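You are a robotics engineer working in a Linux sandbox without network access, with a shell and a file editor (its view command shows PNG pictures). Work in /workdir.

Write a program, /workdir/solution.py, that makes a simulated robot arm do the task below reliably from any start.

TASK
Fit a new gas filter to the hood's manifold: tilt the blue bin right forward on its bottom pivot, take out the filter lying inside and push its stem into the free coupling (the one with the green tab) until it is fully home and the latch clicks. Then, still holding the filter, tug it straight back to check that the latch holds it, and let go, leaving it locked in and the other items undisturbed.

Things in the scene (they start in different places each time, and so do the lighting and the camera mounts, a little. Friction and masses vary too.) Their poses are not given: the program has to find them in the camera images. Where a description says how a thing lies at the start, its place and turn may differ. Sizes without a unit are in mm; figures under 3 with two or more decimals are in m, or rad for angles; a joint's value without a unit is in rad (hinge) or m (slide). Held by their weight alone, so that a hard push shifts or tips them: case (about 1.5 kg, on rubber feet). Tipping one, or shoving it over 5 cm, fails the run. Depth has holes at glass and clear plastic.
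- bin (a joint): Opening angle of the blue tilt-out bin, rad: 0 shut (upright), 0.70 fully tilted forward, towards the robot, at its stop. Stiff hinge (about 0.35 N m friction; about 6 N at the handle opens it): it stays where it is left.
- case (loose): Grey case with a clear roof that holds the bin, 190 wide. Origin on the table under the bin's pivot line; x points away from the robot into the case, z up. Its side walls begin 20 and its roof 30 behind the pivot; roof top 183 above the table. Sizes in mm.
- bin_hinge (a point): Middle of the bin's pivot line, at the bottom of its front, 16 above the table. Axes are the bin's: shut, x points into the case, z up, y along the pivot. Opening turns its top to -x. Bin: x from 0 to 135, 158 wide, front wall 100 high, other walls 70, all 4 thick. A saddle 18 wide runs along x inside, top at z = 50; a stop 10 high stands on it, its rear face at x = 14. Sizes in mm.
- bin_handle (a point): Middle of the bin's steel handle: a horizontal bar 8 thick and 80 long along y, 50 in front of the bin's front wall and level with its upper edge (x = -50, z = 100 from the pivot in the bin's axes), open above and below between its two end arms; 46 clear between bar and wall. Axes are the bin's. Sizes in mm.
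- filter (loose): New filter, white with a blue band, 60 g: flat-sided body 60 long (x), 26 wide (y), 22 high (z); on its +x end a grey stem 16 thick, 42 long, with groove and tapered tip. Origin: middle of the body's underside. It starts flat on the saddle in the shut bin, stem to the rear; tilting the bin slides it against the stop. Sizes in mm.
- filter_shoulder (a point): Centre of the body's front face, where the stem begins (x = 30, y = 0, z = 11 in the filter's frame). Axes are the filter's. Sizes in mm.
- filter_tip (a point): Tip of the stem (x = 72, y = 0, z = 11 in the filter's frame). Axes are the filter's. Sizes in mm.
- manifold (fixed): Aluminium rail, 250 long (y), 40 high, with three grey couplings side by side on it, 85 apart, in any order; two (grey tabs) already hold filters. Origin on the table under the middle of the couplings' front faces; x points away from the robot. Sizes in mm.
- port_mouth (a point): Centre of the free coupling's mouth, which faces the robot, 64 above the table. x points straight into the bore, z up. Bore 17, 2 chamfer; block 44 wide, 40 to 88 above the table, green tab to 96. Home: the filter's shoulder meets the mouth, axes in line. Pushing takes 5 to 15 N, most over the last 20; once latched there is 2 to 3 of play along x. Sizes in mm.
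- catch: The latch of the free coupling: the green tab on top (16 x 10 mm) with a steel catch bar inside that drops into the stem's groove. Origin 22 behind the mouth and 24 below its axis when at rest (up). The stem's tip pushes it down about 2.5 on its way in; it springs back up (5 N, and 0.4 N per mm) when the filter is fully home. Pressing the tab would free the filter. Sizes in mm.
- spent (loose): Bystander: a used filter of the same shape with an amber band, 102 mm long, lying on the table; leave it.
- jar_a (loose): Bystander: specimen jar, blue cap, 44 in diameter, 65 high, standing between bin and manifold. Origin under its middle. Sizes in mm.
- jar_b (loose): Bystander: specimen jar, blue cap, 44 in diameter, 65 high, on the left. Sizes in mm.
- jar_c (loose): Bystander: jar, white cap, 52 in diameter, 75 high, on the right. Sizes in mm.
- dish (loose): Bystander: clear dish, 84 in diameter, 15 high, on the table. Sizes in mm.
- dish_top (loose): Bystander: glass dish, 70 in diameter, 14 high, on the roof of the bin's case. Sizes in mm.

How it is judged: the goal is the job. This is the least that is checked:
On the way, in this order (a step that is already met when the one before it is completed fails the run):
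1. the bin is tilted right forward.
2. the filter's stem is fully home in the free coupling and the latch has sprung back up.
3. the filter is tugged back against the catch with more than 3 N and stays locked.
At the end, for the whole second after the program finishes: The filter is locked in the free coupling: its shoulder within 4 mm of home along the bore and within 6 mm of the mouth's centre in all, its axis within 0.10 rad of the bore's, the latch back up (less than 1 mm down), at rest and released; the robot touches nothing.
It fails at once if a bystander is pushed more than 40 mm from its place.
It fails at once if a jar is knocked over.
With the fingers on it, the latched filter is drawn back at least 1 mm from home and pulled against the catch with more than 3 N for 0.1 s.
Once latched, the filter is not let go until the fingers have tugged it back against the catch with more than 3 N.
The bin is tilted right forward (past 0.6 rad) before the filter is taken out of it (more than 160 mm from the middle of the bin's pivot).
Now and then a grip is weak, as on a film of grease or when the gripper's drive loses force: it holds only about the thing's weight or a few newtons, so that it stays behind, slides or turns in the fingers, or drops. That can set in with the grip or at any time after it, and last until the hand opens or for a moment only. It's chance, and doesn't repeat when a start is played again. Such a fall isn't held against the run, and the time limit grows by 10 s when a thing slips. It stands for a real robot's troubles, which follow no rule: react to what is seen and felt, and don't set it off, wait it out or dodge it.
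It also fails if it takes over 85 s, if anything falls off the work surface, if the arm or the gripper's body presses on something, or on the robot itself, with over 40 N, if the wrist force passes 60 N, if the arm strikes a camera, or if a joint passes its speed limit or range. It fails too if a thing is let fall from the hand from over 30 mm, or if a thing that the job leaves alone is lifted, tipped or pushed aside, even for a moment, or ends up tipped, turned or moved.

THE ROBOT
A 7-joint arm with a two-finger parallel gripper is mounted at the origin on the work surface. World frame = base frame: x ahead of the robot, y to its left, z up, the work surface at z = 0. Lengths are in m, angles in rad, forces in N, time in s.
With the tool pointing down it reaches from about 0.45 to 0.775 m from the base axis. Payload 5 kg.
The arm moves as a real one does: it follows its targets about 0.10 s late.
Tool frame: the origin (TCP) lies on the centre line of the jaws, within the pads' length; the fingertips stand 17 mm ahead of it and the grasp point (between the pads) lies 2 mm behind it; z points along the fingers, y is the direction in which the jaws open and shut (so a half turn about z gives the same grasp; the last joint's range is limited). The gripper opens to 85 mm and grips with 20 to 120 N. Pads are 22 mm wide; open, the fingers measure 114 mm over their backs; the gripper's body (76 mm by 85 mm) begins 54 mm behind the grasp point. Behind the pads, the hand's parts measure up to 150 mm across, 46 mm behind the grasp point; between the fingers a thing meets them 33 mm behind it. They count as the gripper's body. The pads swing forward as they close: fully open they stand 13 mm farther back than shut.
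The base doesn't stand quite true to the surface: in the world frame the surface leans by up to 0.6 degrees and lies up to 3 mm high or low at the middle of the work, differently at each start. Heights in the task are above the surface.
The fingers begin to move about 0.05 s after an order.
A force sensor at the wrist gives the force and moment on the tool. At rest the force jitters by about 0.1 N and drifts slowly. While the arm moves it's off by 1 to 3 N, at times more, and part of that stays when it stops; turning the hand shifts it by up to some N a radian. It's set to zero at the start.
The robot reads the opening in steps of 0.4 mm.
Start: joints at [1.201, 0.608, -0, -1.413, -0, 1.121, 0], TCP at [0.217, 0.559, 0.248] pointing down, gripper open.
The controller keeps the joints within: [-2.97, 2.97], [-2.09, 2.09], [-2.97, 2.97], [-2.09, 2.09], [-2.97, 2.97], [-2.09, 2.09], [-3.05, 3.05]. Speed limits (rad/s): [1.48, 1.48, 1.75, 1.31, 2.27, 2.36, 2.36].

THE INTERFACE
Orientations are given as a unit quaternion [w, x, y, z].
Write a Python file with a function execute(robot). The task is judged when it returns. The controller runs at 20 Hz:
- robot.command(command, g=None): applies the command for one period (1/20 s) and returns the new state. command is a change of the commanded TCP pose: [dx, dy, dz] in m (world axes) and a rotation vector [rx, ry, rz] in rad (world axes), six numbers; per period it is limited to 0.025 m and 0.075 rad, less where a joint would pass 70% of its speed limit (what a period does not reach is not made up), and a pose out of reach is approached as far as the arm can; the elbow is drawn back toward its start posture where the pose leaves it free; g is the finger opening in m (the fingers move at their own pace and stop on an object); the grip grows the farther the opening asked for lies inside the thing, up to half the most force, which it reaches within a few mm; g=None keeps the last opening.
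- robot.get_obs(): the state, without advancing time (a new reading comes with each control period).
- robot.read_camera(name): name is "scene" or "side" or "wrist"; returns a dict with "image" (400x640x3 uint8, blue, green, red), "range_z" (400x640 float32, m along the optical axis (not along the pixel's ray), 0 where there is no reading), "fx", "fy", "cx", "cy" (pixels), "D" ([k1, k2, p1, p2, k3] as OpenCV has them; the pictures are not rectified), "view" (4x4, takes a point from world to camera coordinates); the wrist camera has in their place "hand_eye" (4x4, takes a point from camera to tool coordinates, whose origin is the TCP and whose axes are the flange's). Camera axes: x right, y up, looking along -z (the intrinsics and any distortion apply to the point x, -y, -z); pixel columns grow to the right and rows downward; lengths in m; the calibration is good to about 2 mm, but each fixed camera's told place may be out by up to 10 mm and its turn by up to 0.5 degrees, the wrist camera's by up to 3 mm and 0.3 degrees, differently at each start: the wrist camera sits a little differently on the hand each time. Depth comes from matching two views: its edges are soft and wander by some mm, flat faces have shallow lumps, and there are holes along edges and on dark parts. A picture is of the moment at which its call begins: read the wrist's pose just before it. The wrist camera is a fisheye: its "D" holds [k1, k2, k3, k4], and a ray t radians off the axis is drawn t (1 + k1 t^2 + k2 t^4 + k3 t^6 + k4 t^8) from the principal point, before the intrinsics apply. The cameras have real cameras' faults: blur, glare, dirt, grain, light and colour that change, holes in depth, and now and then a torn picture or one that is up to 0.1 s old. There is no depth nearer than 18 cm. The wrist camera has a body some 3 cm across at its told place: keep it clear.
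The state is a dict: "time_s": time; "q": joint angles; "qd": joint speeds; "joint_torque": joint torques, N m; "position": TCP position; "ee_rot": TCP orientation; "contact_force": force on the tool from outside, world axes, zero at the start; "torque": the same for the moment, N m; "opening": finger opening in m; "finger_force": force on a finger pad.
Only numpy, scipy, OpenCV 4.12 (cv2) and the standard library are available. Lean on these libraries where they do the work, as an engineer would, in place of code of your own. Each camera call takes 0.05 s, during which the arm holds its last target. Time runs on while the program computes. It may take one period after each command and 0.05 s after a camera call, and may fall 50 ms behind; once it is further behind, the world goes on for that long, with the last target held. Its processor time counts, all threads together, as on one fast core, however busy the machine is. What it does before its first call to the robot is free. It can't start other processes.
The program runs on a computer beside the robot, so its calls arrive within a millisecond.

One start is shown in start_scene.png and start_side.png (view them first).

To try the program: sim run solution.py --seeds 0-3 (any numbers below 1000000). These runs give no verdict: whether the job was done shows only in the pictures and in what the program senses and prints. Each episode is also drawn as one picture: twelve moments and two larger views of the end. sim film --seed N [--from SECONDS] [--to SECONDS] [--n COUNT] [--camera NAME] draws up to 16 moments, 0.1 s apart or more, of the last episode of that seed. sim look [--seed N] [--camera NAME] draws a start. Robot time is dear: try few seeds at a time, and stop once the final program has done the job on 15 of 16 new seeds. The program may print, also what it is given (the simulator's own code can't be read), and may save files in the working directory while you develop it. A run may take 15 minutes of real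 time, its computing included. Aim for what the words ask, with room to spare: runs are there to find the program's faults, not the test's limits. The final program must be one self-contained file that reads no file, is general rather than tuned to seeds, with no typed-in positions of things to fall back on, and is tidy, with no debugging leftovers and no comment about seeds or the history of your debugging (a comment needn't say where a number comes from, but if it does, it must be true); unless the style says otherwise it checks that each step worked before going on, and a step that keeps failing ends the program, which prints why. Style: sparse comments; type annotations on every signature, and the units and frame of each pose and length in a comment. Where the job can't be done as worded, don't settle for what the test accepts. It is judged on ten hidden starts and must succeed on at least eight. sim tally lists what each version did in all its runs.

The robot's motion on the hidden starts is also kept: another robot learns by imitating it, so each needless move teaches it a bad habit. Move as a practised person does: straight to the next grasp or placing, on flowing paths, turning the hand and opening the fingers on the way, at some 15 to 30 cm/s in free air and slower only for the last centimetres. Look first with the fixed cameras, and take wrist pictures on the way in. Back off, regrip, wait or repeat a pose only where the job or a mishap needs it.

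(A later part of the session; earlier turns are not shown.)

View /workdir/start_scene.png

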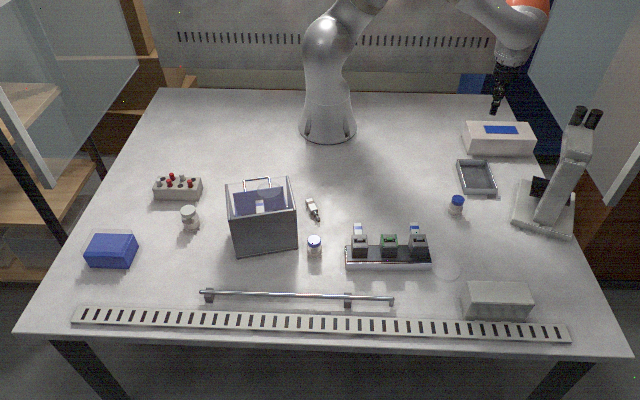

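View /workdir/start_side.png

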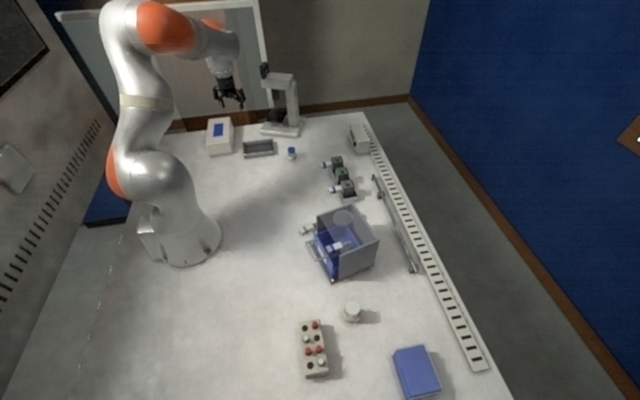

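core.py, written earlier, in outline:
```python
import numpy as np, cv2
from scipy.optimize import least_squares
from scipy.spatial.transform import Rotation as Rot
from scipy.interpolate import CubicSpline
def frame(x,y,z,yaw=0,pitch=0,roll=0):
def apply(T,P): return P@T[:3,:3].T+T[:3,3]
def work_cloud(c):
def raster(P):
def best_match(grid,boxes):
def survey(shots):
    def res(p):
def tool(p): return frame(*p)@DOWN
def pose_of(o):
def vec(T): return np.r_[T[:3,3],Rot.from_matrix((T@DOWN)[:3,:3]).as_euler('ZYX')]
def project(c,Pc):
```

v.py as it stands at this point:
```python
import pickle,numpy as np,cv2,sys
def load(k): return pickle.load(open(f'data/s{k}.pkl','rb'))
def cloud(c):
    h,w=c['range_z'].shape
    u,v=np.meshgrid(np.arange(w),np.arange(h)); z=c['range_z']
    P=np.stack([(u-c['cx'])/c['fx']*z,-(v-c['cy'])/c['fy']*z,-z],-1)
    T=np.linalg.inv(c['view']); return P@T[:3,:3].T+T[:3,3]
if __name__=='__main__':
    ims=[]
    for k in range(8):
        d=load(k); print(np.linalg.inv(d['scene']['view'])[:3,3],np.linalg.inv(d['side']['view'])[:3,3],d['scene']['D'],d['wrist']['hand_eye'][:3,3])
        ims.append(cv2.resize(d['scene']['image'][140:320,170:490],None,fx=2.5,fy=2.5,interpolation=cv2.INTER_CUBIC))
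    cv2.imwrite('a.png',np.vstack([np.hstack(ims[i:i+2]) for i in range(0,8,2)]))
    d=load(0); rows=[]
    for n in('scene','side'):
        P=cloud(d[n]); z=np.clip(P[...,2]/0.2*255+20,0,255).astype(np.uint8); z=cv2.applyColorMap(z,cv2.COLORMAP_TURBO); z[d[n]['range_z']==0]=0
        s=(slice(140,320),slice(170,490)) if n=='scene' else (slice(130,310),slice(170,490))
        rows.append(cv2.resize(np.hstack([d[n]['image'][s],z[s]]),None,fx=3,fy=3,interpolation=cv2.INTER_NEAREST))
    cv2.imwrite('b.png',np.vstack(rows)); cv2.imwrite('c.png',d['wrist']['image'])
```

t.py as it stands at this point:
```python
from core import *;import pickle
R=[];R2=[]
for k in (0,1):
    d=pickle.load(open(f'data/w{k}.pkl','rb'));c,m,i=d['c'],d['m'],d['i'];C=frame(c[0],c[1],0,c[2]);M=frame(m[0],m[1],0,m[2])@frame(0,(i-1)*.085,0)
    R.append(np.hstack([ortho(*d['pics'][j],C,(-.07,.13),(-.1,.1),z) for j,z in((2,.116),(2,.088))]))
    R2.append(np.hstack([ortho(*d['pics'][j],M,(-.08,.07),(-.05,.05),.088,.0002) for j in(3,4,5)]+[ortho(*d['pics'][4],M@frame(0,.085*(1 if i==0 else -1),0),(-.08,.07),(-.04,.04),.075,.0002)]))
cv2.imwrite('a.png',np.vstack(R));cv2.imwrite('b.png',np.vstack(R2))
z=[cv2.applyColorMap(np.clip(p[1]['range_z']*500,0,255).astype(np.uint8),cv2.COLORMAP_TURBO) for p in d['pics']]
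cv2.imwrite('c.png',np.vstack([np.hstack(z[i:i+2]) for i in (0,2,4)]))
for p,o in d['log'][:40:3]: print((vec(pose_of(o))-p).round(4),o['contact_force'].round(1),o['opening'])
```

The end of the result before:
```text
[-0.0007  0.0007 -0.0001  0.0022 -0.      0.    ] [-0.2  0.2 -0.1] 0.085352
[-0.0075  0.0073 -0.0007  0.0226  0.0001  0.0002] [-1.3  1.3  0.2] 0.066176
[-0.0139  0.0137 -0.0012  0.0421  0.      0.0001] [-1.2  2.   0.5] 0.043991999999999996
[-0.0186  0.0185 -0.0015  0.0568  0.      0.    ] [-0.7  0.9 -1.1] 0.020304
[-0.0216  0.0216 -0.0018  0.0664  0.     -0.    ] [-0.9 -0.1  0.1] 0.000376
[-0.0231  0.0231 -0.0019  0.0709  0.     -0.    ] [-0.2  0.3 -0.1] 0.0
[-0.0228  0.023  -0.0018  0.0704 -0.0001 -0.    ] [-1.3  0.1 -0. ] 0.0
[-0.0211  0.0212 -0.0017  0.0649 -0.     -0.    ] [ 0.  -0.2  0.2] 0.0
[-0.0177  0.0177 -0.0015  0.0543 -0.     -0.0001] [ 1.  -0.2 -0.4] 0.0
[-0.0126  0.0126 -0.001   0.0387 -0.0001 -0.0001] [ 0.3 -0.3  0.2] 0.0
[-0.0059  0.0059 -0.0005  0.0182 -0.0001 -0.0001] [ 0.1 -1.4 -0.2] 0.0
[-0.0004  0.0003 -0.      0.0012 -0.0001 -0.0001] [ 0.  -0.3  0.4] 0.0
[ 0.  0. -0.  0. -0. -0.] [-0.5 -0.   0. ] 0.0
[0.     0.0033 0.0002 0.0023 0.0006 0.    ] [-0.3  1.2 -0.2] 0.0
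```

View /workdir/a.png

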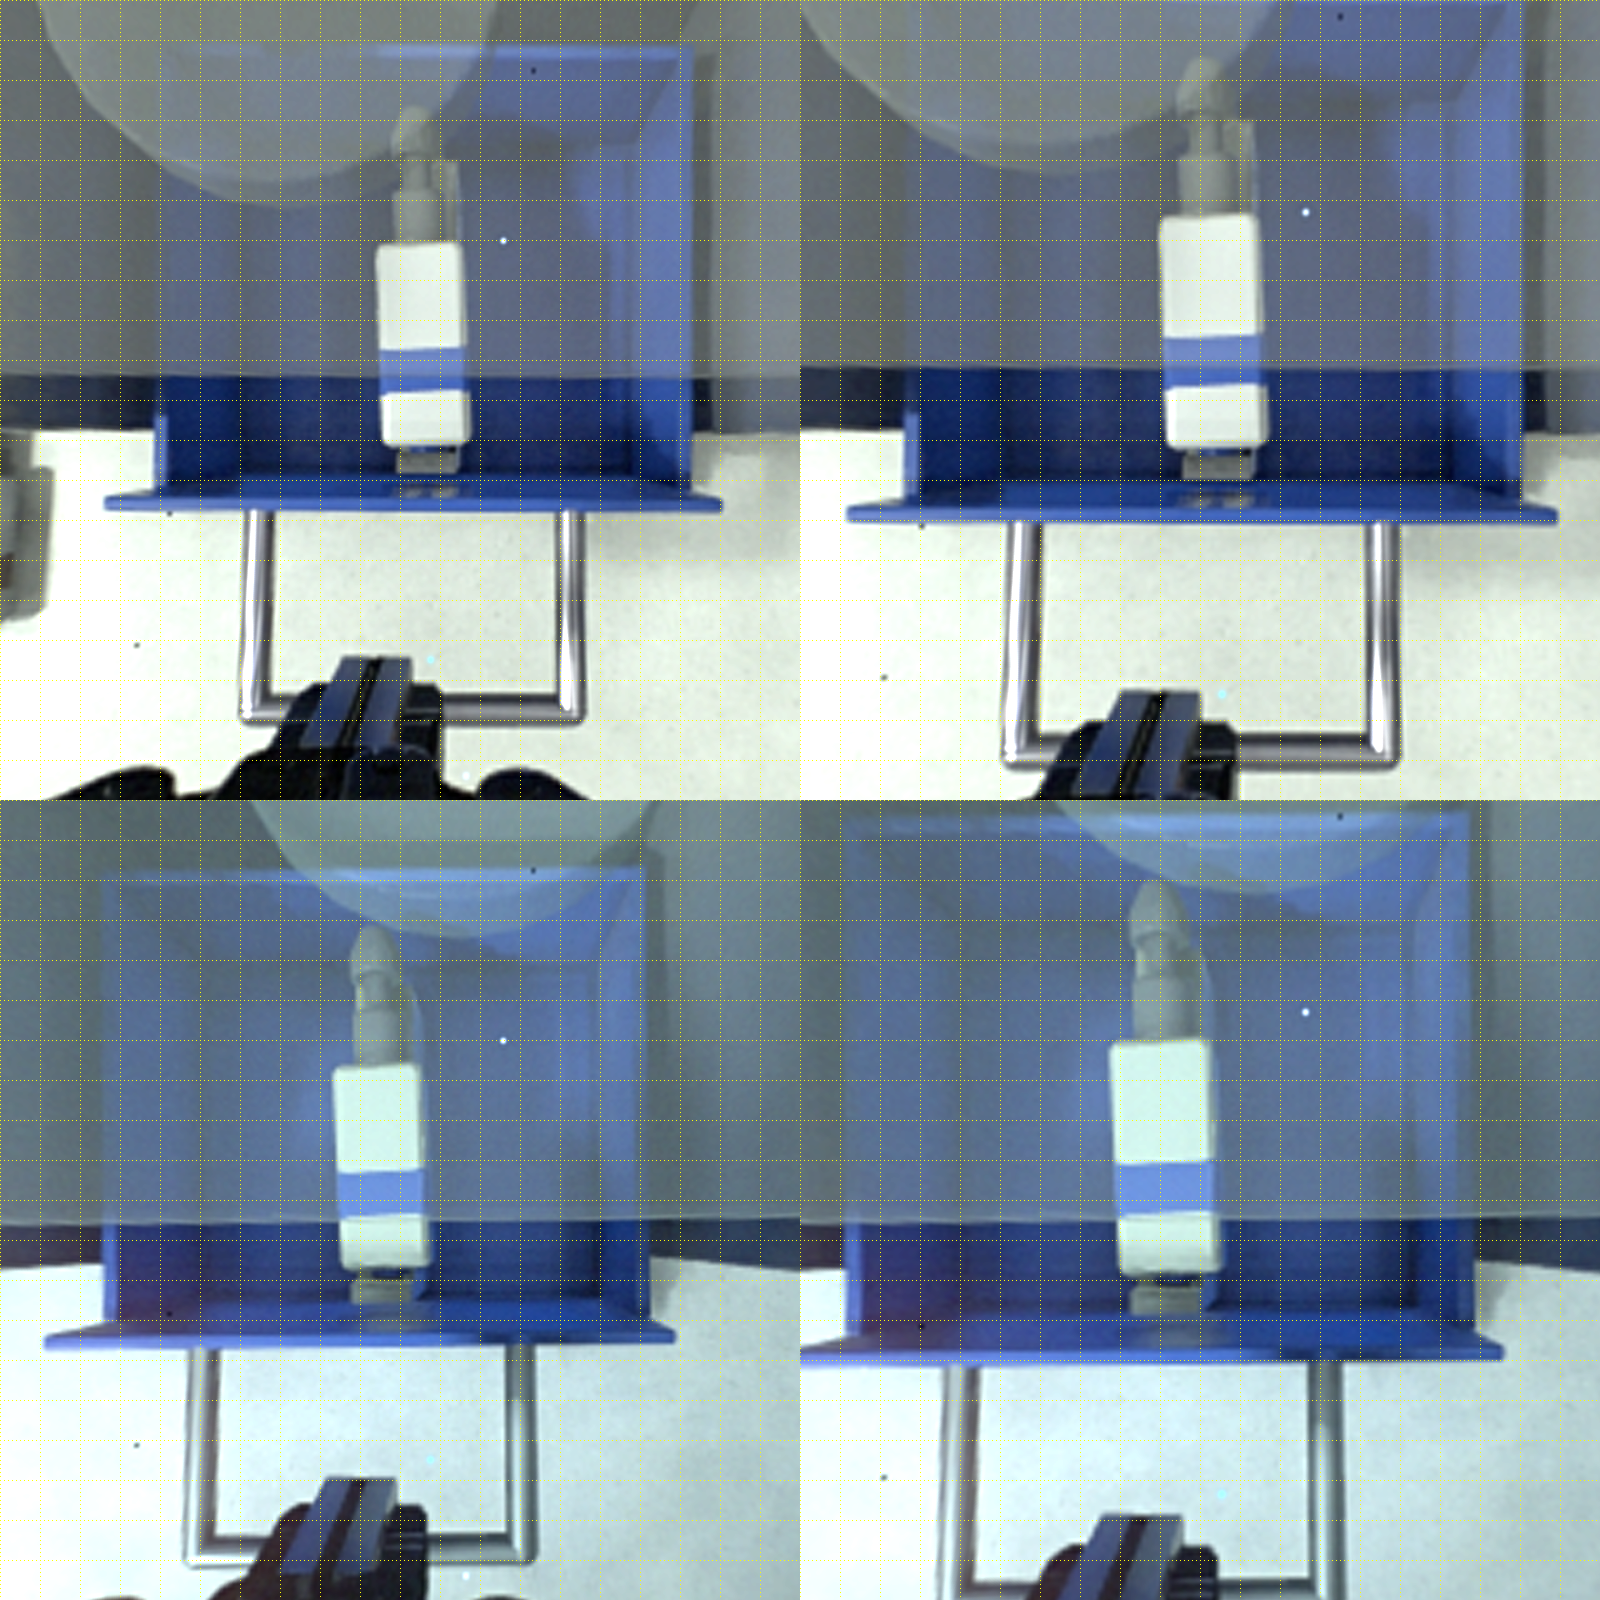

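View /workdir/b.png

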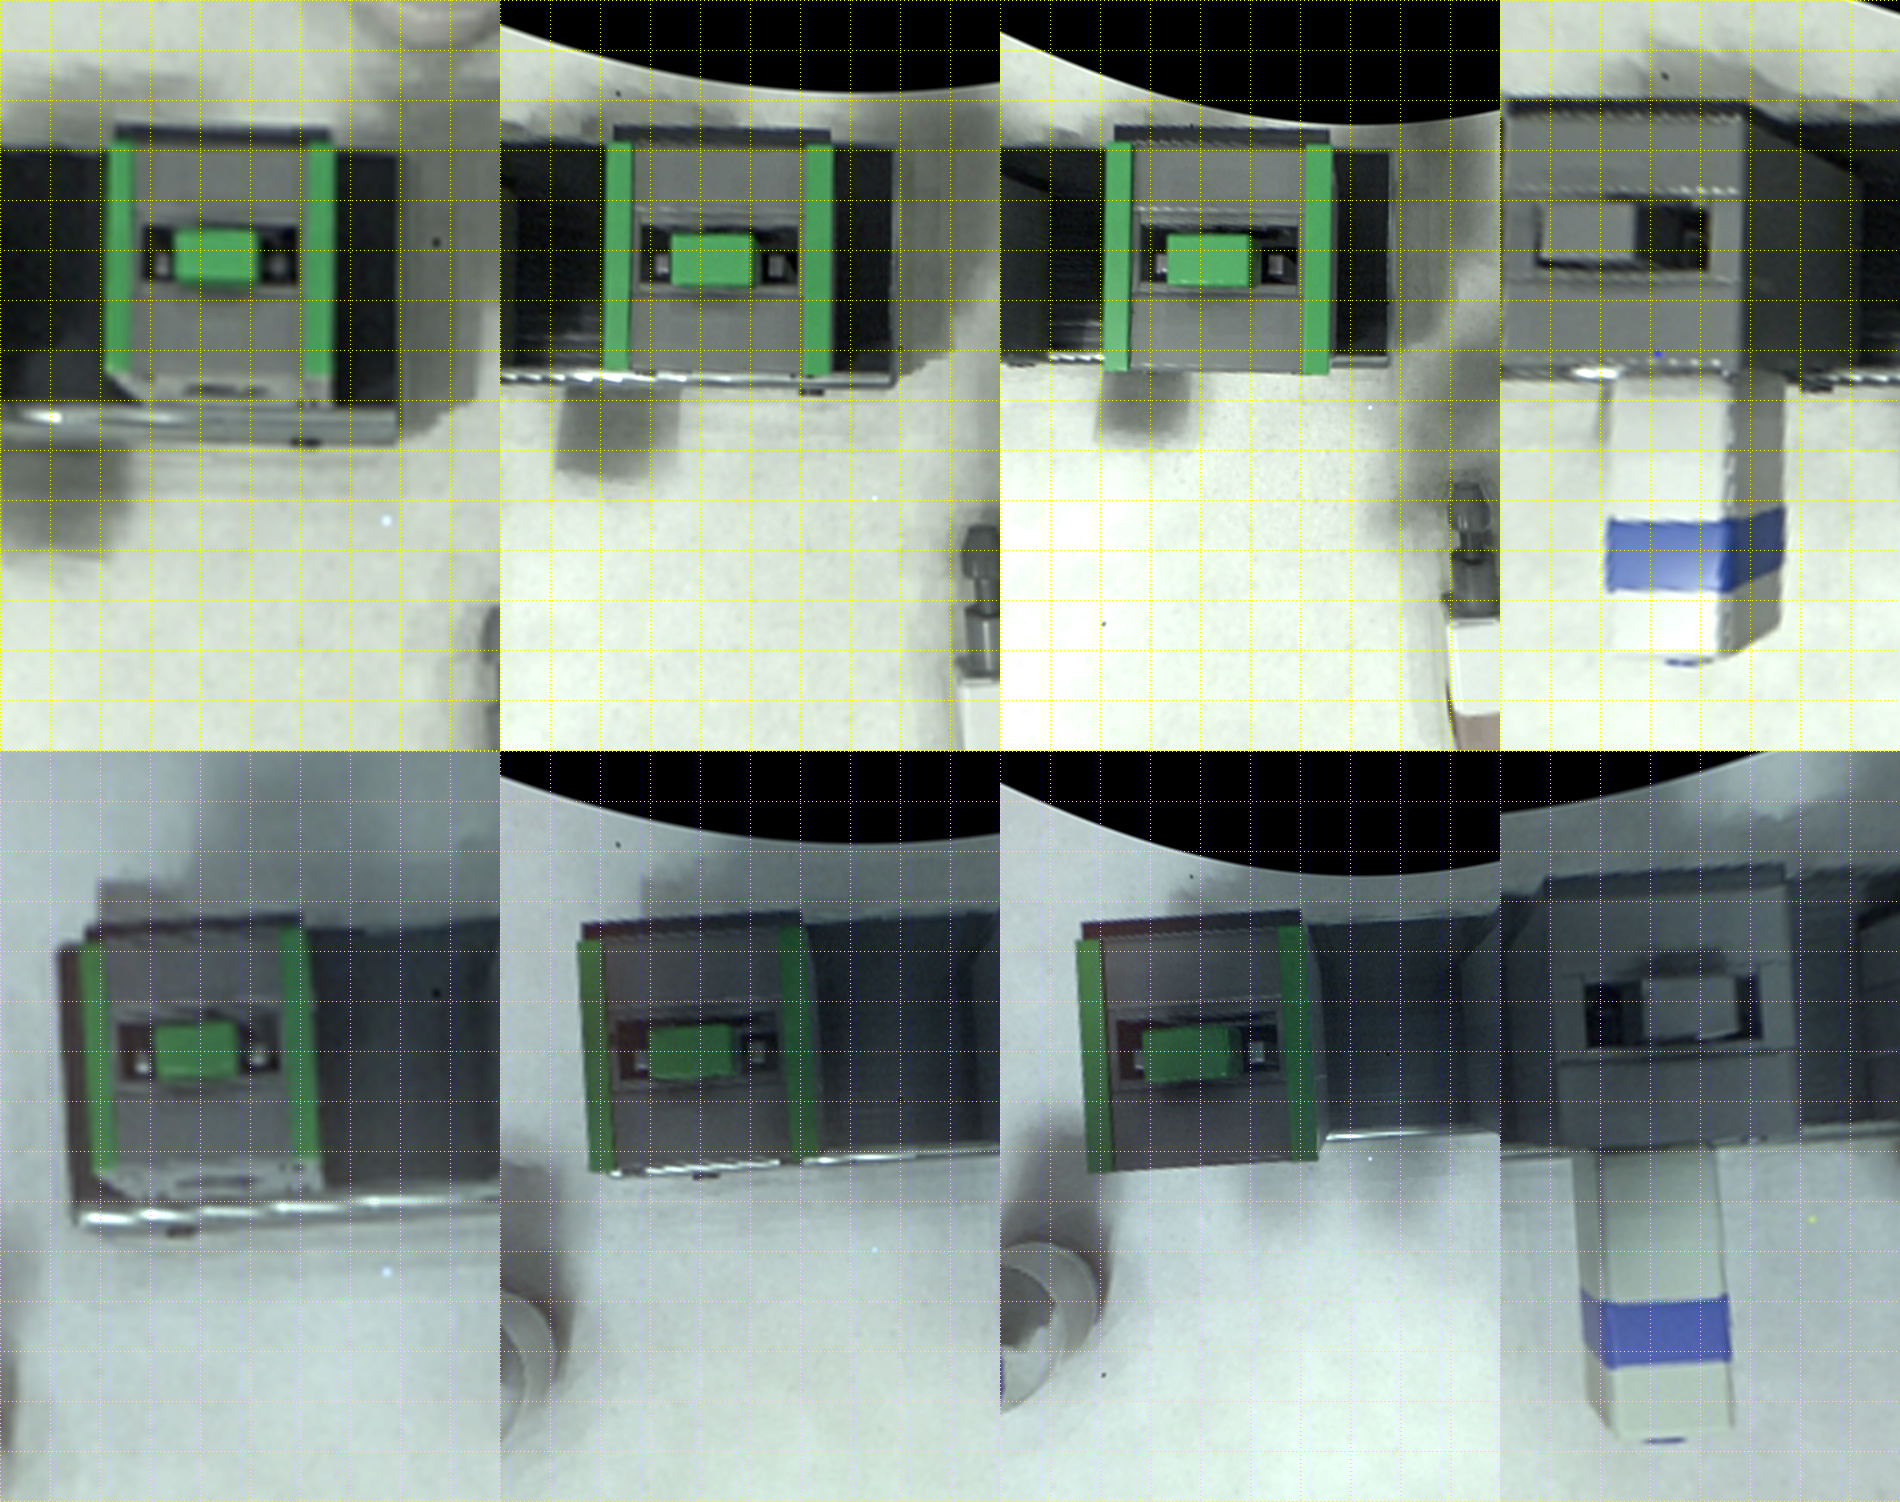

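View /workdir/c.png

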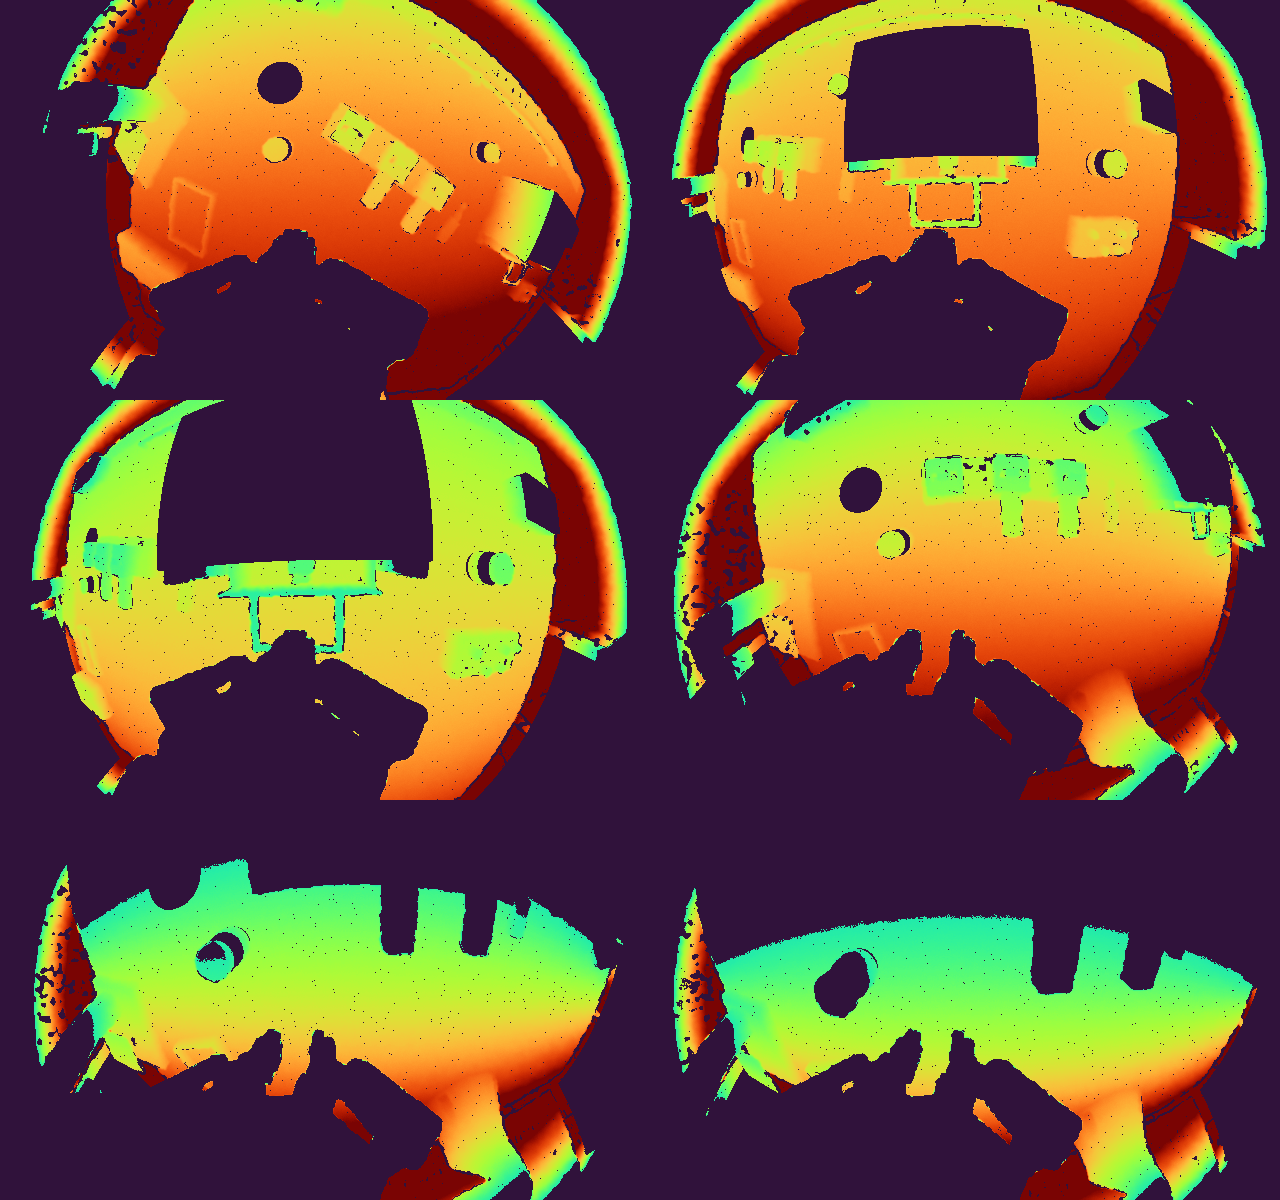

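```bash
cd /workdir; cat > t.py <<'E'
from core import *;from v import load
R=[]
for k in range(8):
    d=load(k);c=d['wrist'];S=6
    im=cv2.resize(cv2.convertScaleAbs(c['image'][225:305,195:405],alpha=1.3),None,fx=S,fy=S,interpolation=cv2.INTER_CUBIC)
    E=np.linalg.inv(c['hand_eye']@FLIP)
    for s in(1,-1):
        P=np.array([[x,s*y,z] for x in(-.011,.011) for y in(.0427,.0502) for z in(.004,-.0335)])
        for u in project(c,apply(E,P)): cv2.circle(im,tuple(((u-[195,225]+.5)*S).astype(int).tolist()),3,(0,0,255),-1)
    R.append(np.hstack([im[:,:400],im[:,-400:]]))
cv2.imwrite('a.png',np.vstack([np.hstack(R[i:i+2]) for i in range(0,8,2)]))
E
python3 t.py
```

View /workdir/a.png

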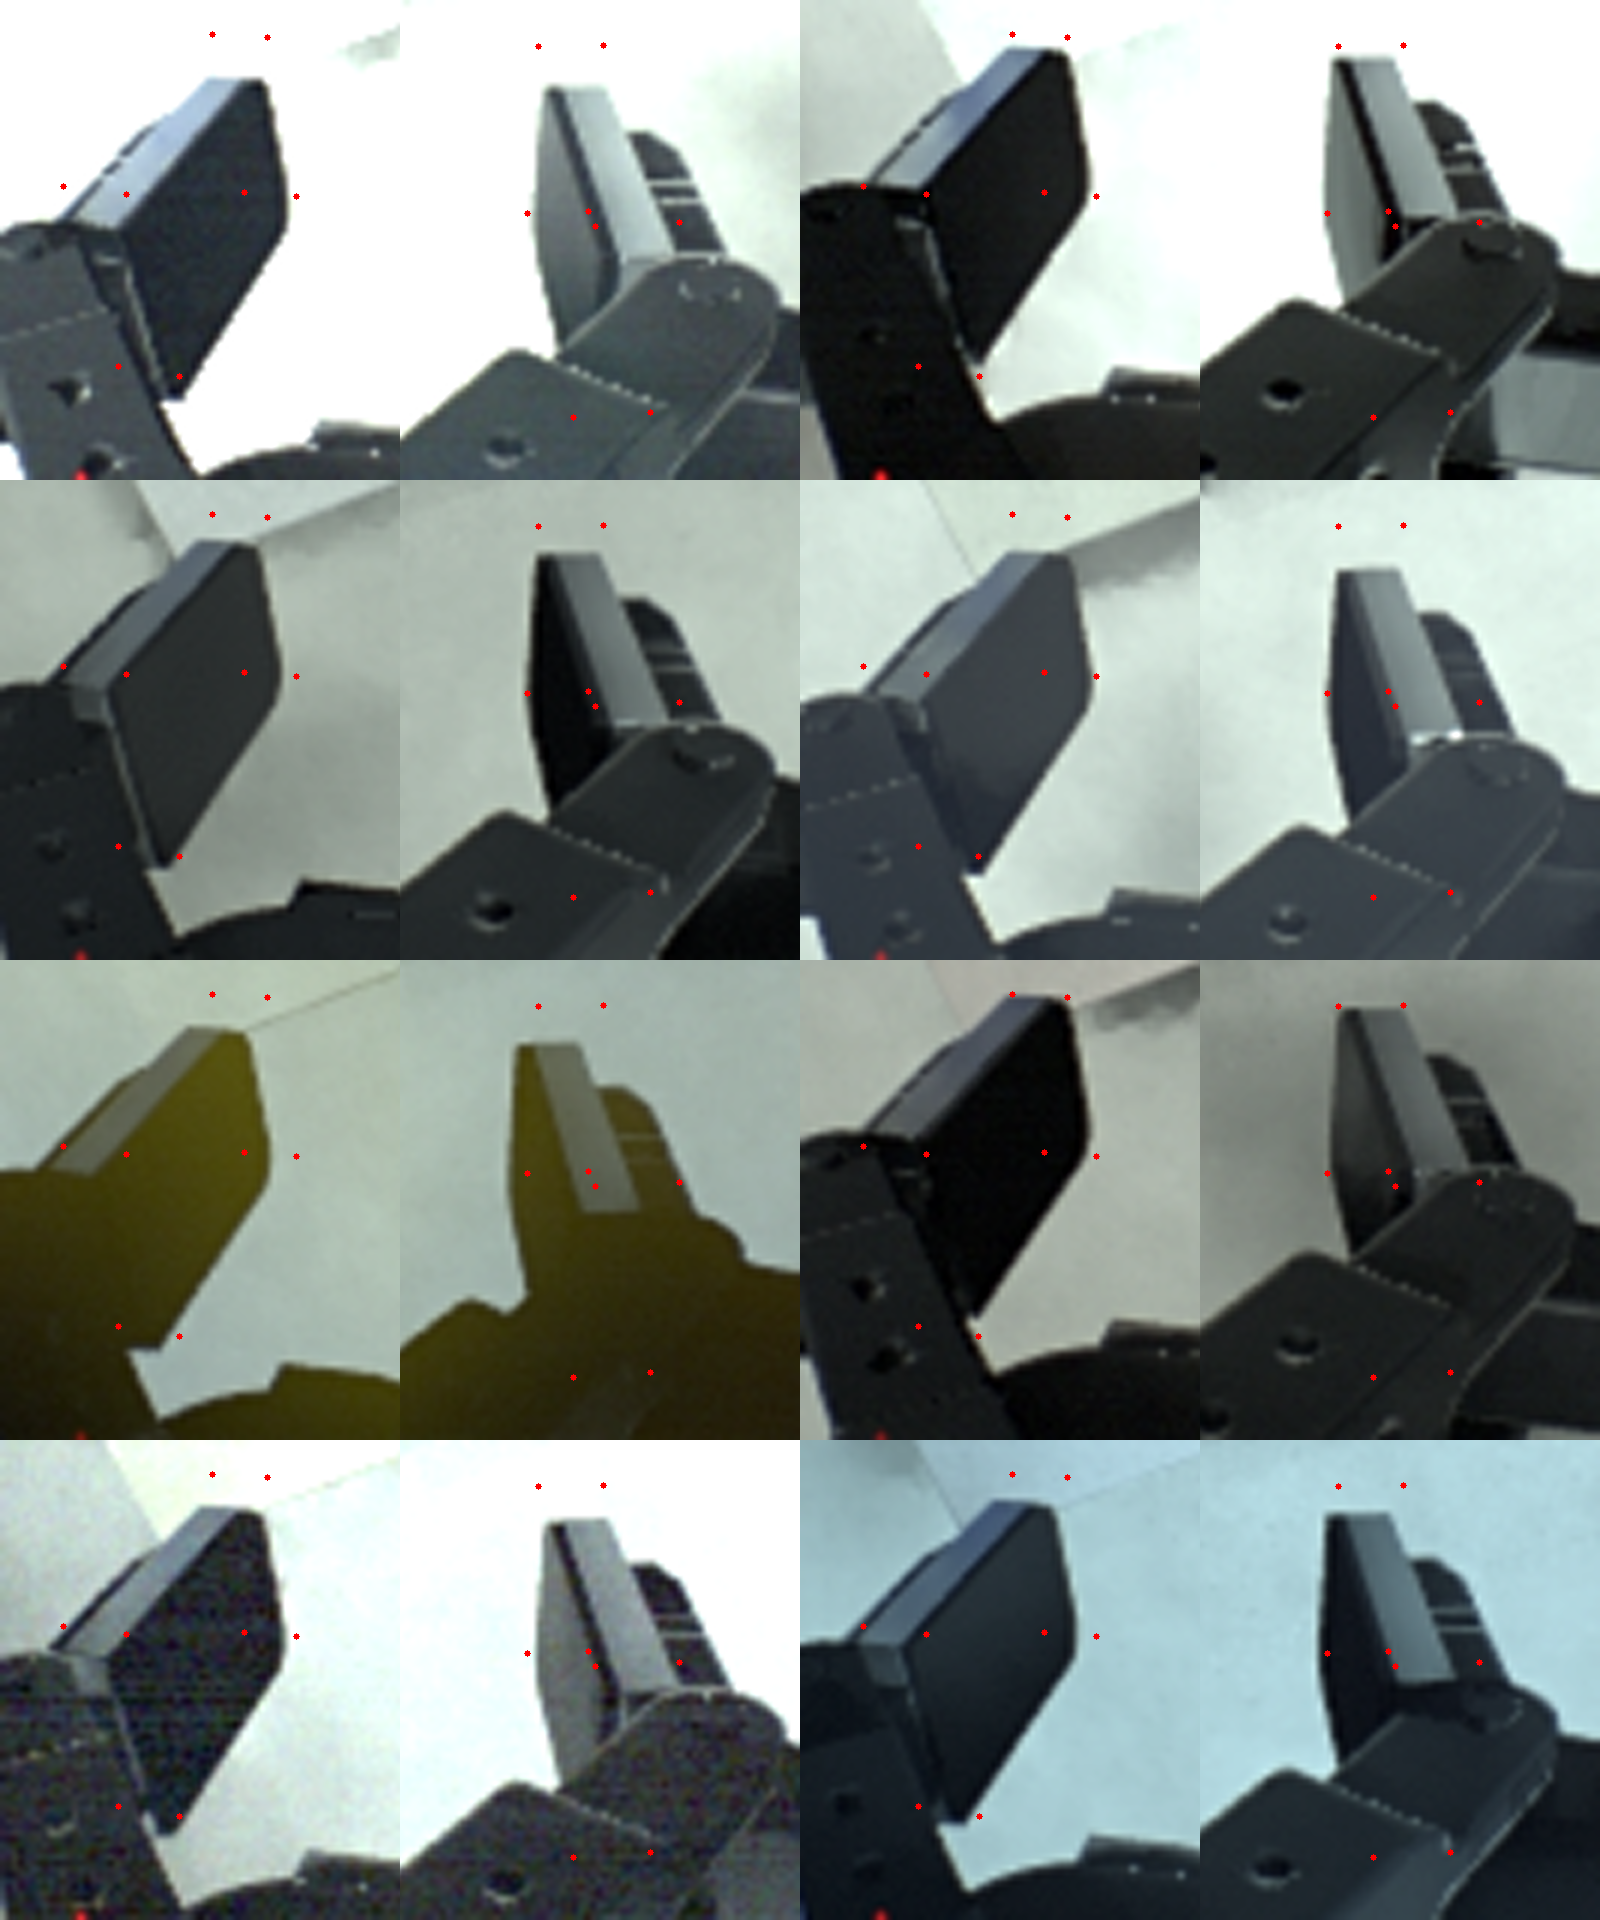

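```bash
cd /workdir; cat > edge.py <<'E'
from core import *
GREY,RED,GREEN,BLUE=range(4)
MIX=np.array([[1/3,1/3,1/3],[0,0,1],[-1,2,-1],[1,-.5,-.5]],np.float32)
X,Y,Z=np.eye(3)
def outline(lines,step=.003):
    rows=[]
    for a,b,rise,ch in lines:
        a,b=np.array(a)/1000,np.array(b)/1000;L=np.linalg.norm(b-a);n=max(2,round(L/step))
        for s in (np.arange(n)+.5)/n: rows.append([*(a+s*(b-a)),*(b-a)/L,*rise,ch])
    return np.array(rows)
class View:
    def __init__(s,o,c,off=np.zeros(3)):
        s.c=c;s.tool=pose_of(o);s.mount=c['hand_eye']@FLIP;s.mount[:3,3]+=off;s.pose=s.tool@s.mount;s.inv=np.linalg.inv(s.pose)
        px=c['image'][::8,::8].reshape(-1,3).astype(np.float32);g=px.min(1);lo,hi=np.percentile(g,[75,95]);white=px[(g>=lo)&(g<=hi)].mean(0)
        s.f=cv2.transform(cv2.GaussianBlur(c['image'].astype(np.float32),(0,0),.7),MIX/white)
    def pix(s,T,P): return project(s.c,apply(s.inv@T,P))
    def normals(s,T,m):
        u=s.pix(T,m[:,:3]);t=s.pix(T,m[:,:3]+1e-4*m[:,3:6])-u;r=s.pix(T,m[:,:3]+1e-4*m[:,6:9])-u
        n=t[:,::-1]*[1,-1]/np.linalg.norm(t,axis=1)[:,None];return u,n*np.sign((n*r).sum(1))[:,None]
    def slope(s,u,n,ch):
        a,b=[cv2.remap(s.f,(u+d*n[:,None]).astype(np.float32),None,cv2.INTER_LINEAR,borderMode=cv2.BORDER_REPLICATE)[np.arange(len(u)),:,ch.astype(int)] for d in(.7,-.7)]
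        return a-b
def fit(v,m,place,start,sigma,span=0,shift=(0,1)):
    start=np.array(start,float);sigma=np.array(sigma);p=start.copy()
    if span:
        u,n=v.normals(place(p),m);a=np.arange(-span,span+1e-9,.001);G=np.stack(np.meshgrid(a,a),-1).reshape(-1,2)
        J=np.stack([(v.pix(place(p+1e-3*np.eye(len(p))[k]),m[:,:3])-u)/1e-3 for k in shift],1)
        sc=np.clip(v.slope(u[:,None]+G@J,n,m[:,9]),-.02,.08).sum(0);p[list(shift)]+=G[sc.argmax()]
    for R in(4,3,2,1.5):
        u,n=v.normals(place(p),m);d=np.arange(-R,R+.01,.25)
        g=v.slope(u[:,None]+d[:,None]*n[:,None],n,m[:,9]);k=g.argmax(1);pk=g.max(1)
        ok=(pk>.025)&(k>0)&(k<len(d)-1)
        w=np.clip(g-.7*pk[:,None],0,None)*(abs(d-d[k][:,None])<1.3);at=u+n*((w@d)/(w.sum(1)+1e-9))[:,None]
        J=np.stack([((v.pix(place(p+1e-5*e),m[:,:3])-u)*n).sum(1)/1e-5 for e in np.eye(len(p))],1)
        r0=((at-u)*n).sum(1);dp=np.zeros(len(p))
        for _ in range(6):
            r=r0-J@dp;W=ok/(1+(r/(.25*R))**2)
            H=J.T@(W[:,None]*J)+np.diag(sigma**-2.);dp=np.linalg.solve(H,J.T@(W*r0)-(p-start)/sigma**2)
        p+=dp
    good=ok&(abs(r)<.8)
    fit.dbg=(v.pix(place(p),m[:,:3]),at,good,r,np.sqrt(np.diag(np.linalg.inv(H))))
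    return p,good.mean()
def show(v,S=5,size=600):
    u,at,good,*_=fit.dbg;c=(u.min(0)+u.max(0))/2;S=min(8,size/(np.ptp(u,axis=0).max()+25))
    A=np.array([[S,0,size/2-S*c[0]],[0,S,size/2-S*c[1]]]);im=cv2.warpAffine(v.c['image'],A,(size,size),flags=cv2.INTER_CUBIC)
    im=cv2.convertScaleAbs(im,alpha=220/np.percentile(im,98))
    for a,g in zip(u,good): cv2.circle(im,tuple((A@[*a,1]).round().astype(int).tolist()),2,(0,255,255) if g else (0,0,255),-1)
    return im
def tile(L,n):
    L=L+[L[0]*0]*(-len(L)%n);return np.vstack([np.hstack(L[i:i+n]) for i in range(0,len(L),n)])
def pads(h):
    L=[]
    for s in(1,-1):
        L+=[((11,s*(h+1.5),4),(11,s*(h+6.5),4),X,GREY),((7,s*h,4),(-7,s*h,4),Z,GREY),((-11,s*h,-1),(-11,s*h,-16),-X,GREY),((11,s*(h+7.5),3),(11,s*(h+7.5),-5),s*Y,GREY)]
    return outline(L,.001)
HANDLE=outline([((0,s*48,100),(0,s*78,100),X,BLUE) for s in(1,-1)]+[((0,-33,100),(0,33,100),X,BLUE)]
  +[((.5,s*79,100),(4,s*79,100),-s*Y,BLUE) for s in(1,-1)]
  +[((-6,y+4*s,100),(-44,y+4*s,100),s*Y,GREY) for y in(40,-40) for s in(1,-1)]
  +[((-50+4*s,-34,100),(-50+4*s,34,100),s*X,GREY) for s in(1,-1)])
PORT=outline([((2,y+2.5*s,24),(44,y+2.5*s,24),-s*Y,GREEN) for y in(20,-20) for s in(1,-1)]
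  +[((x,y-1.5,24),(x,y+1.5,24),r,GREEN) for y in(20,-20) for x,r in((0,X),(46,-X))]
  +[((22+5*s,-7,32),(22+5*s,7,32),-s*X,GREEN) for s in(1,-1)],.002)
E
cat > t.py <<'E'
from edge import *;from v import load;import pickle,time
np.set_printoptions(suppress=True,linewidth=200)
R=[]
for k in range(8):
    d=load(k);v=View(d['obs'],d['wrist']);m=pads(d['obs']['opening']*500);t=time.time()
    p,q=fit(v,m,lambda p:v.tool@frame(*-p),[0,0,0],[.003]*3,.007);print((p*1000).round(2),q,fit.dbg[4].round(4),time.time()-t);R.append(show(v,size=900)[330:570])
    print('   ',[fit.dbg[3][a:b].mean().round(2) for a,b in zip([0,5,19,34,42,47,61,76],[5,19,34,42,47,61,76,84])])
cv2.imwrite('a.png',tile(R,2));R=[]
for k in (0,1):
    d=pickle.load(open(f'data/w{k}.pkl','rb'));c,m,i=d['c'],d['m'],d['i'];M=frame(m[0],m[1],0,m[2])@frame(0,(i-1)*.085,.064)
    for j in(1,2):
        v=View(*d['pics'][j]);t=time.time();p,q=fit(v,HANDLE,lambda p:frame(*p),[c[0],c[1],.016,c[2]],[.02,.02,.004,.05],.022);print((p*1000).round(1),q,fit.dbg[4].round(4),time.time()-t);R.append(show(v,size=380))
    for j in(3,4,5):
        v=View(*d['pics'][j]);p,q=fit(v,PORT,lambda p:frame(*p),[*M[:3,3],m[2]],[.02,.02,.004,.05],.022);print((p*1000).round(1),q,fit.dbg[4].round(4));R.append(show(v,size=380))
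    for j in range(6):
        v=View(*d['pics'][j]);cc=v.c;z=cc['range_z'][60:220:3,200:460:3];u=np.stack(np.meshgrid(np.arange(200,460,3),np.arange(60,220,3)),-1)[z>0].astype(float);z=z[z>0]
        n=cv2.fisheye.undistortPoints(u[None],np.array([[cc['fx'],0,cc['cx']],[0,cc['fy'],cc['cy']],[0,0,1]]),cc['D'])[0]
        P=apply(v.pose,np.c_[n*z[:,None],z]);P=P[abs(P[:,2])<.012];A=np.c_[P[:,:2]-M[:2,3],np.ones(len(P))];pl=np.linalg.lstsq(A,P[:,2],rcond=None)[0];print('  plane',pl.round(4),(P[:,2]-A@pl).std().round(4))
cv2.imwrite('b.png',tile(R,5))
E
python3 t.py
```

View /workdir/a.png

View /workdir/b.png

```text
[ 3.77 -0.26  2.46] 0.6190476190476191 [0.0002 0.0001 0.0004] 0.0037856101989746094
    [np.float64(-0.07), np.float64(0.01), np.float64(-0.9), np.float64(-0.37), np.float64(-0.79), np.float64(0.04), np.float64(-1.26), np.float64(0.06)]
[ 1.22  0.58 -0.8 ] 0.75 [0.0003 0.0001 0.0004] 0.0031614303588867188
    [np.float64(-0.65), np.float64(0.08), np.float64(-0.64), np.float64(-0.73), np.float64(-1.02), np.float64(0.11), np.float64(-1.04), np.float64(-0.01)]
[1.33 0.4  2.74] 0.6071428571428571 [0.0003 0.0001 0.0004] 0.0035080909729003906
    [np.float64(-1.03), np.float64(0.09), np.float64(-0.36), np.float64(-1.05), np.float64(-1.05), np.float64(0.02), np.float64(-1.01), np.float64(-0.03)]
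[3.26 0.04 0.79] 0.6547619047619048 [0.0003 0.0001 0.0004] 0.0033812522888183594
    [np.float64(-1.7), np.float64(0.01), np.float64(-0.07), np.float64(-1.33), np.float64(-1.4), np.float64(0.02), np.float64(-0.83), np.float64(-0.34)]
[2.63 2.49 1.89] 0.6071428571428571 [0.0003 0.0001 0.0004] 0.003614187240600586
    [np.float64(-1.22), np.float64(0.07), np.float64(-0.26), np.float64(-1.09), np.float64(-1.17), np.float64(0.04), np.float64(-0.93), np.float64(-0.12)]
[-0.59 -0.1   0.04] 0.6190476190476191 [0.0003 0.0001 0.0004] 0.0033197402954101562
    [np.float64(-1.15), np.float64(0.08), np.float64(-0.4), np.float64(-0.9), np.float64(-0.87), np.float64(0.07), np.float64(-1.08), np.float64(0.01)]
[ 1.59 -0.39  3.59] 0.6071428571428571 [0.0003 0.0001 0.0004] 0.0031998157501220703
    [np.float64(-1.06), np.float64(0.06), np.float64(-0.54), np.float64(-0.95), np.float64(-1.2), np.float64(0.01), np.float64(-0.99), np.float64(-0.11)]
[1.77 1.37 2.1 ] 0.6190476190476191 [0.0003 0.0001 0.0004] 0.0030608177185058594
    [np.float64(-0.83), np.float64(0.05), np.float64(-0.31), np.float64(-0.99), np.float64(-1.02), np.float64(0.06), np.float64(-1.05), np.float64(-0.0)]
[ 464.6 -143.5   13.4  -66.2] 0.9930555555555556 [0.0002 0.0002 0.0009 0.0039] 0.012728214263916016
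[ 465.1 -143.3   13.1  -64.9] 0.7916666666666666 [0.0002 0.0002 0.0006 0.0031] 0.009721994400024414
[ 580.3   90.3   65.8 -228.3] 1.0 [0.0006 0.0003 0.0017 0.0109]
[ 580.8   90.5   64.5 -223.5] 0.9905660377358491 [0.0002 0.0002 0.0006 0.0064]
[ 581.2   90.6   64.2 -225. ] 0.9622641509433962 [0.0001 0.0001 0.0003 0.0046]
  plane [-0.0022  0.0058 -0.001 ] 0.0014
  plane [-0.0015  0.0099 -0.001 ] 0.0022
  plane [-0.0014  0.0106 -0.0009] 0.0016
  plane [-0.0003  0.0053 -0.0014] 0.0017
  plane [-0.0005  0.0048 -0.0014] 0.0018
  plane [-0.0016  0.0036 -0.0014] 0.0017
[ 510.5 -199.1   17.    57.9] 0.9861111111111112 [0.0002 0.0002 0.0009 0.0039] 0.010123491287231445
[ 511.1 -199.1   16.4   60. ] 0.7222222222222222 [0.0002 0.0002 0.0006 0.0032] 0.010629653930664062
[ 555.9  288.6   66.2 -153.1] 1.0 [0.0005 0.0003 0.0017 0.0108]
[ 557.   288.7   65.3 -154. ] 1.0 [0.0002 0.0002 0.0006 0.0063]
[ 557.1  288.5   65.9 -154.8] 1.0 [0.0001 0.0002 0.0003 0.005 ]
  plane [-0.0129 -0.0028 -0.0015] 0.0014
  plane [-0.0128  0.0014 -0.0008] 0.0014
  plane [-0.012   0.0024  0.    ] 0.0012
  plane [-0.0096 -0.0014 -0.001 ] 0.0012
  plane [-0.0102  0.     -0.    ] 0.0011
  plane [-0.0098  0.0005  0.0003] 0.0011
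```

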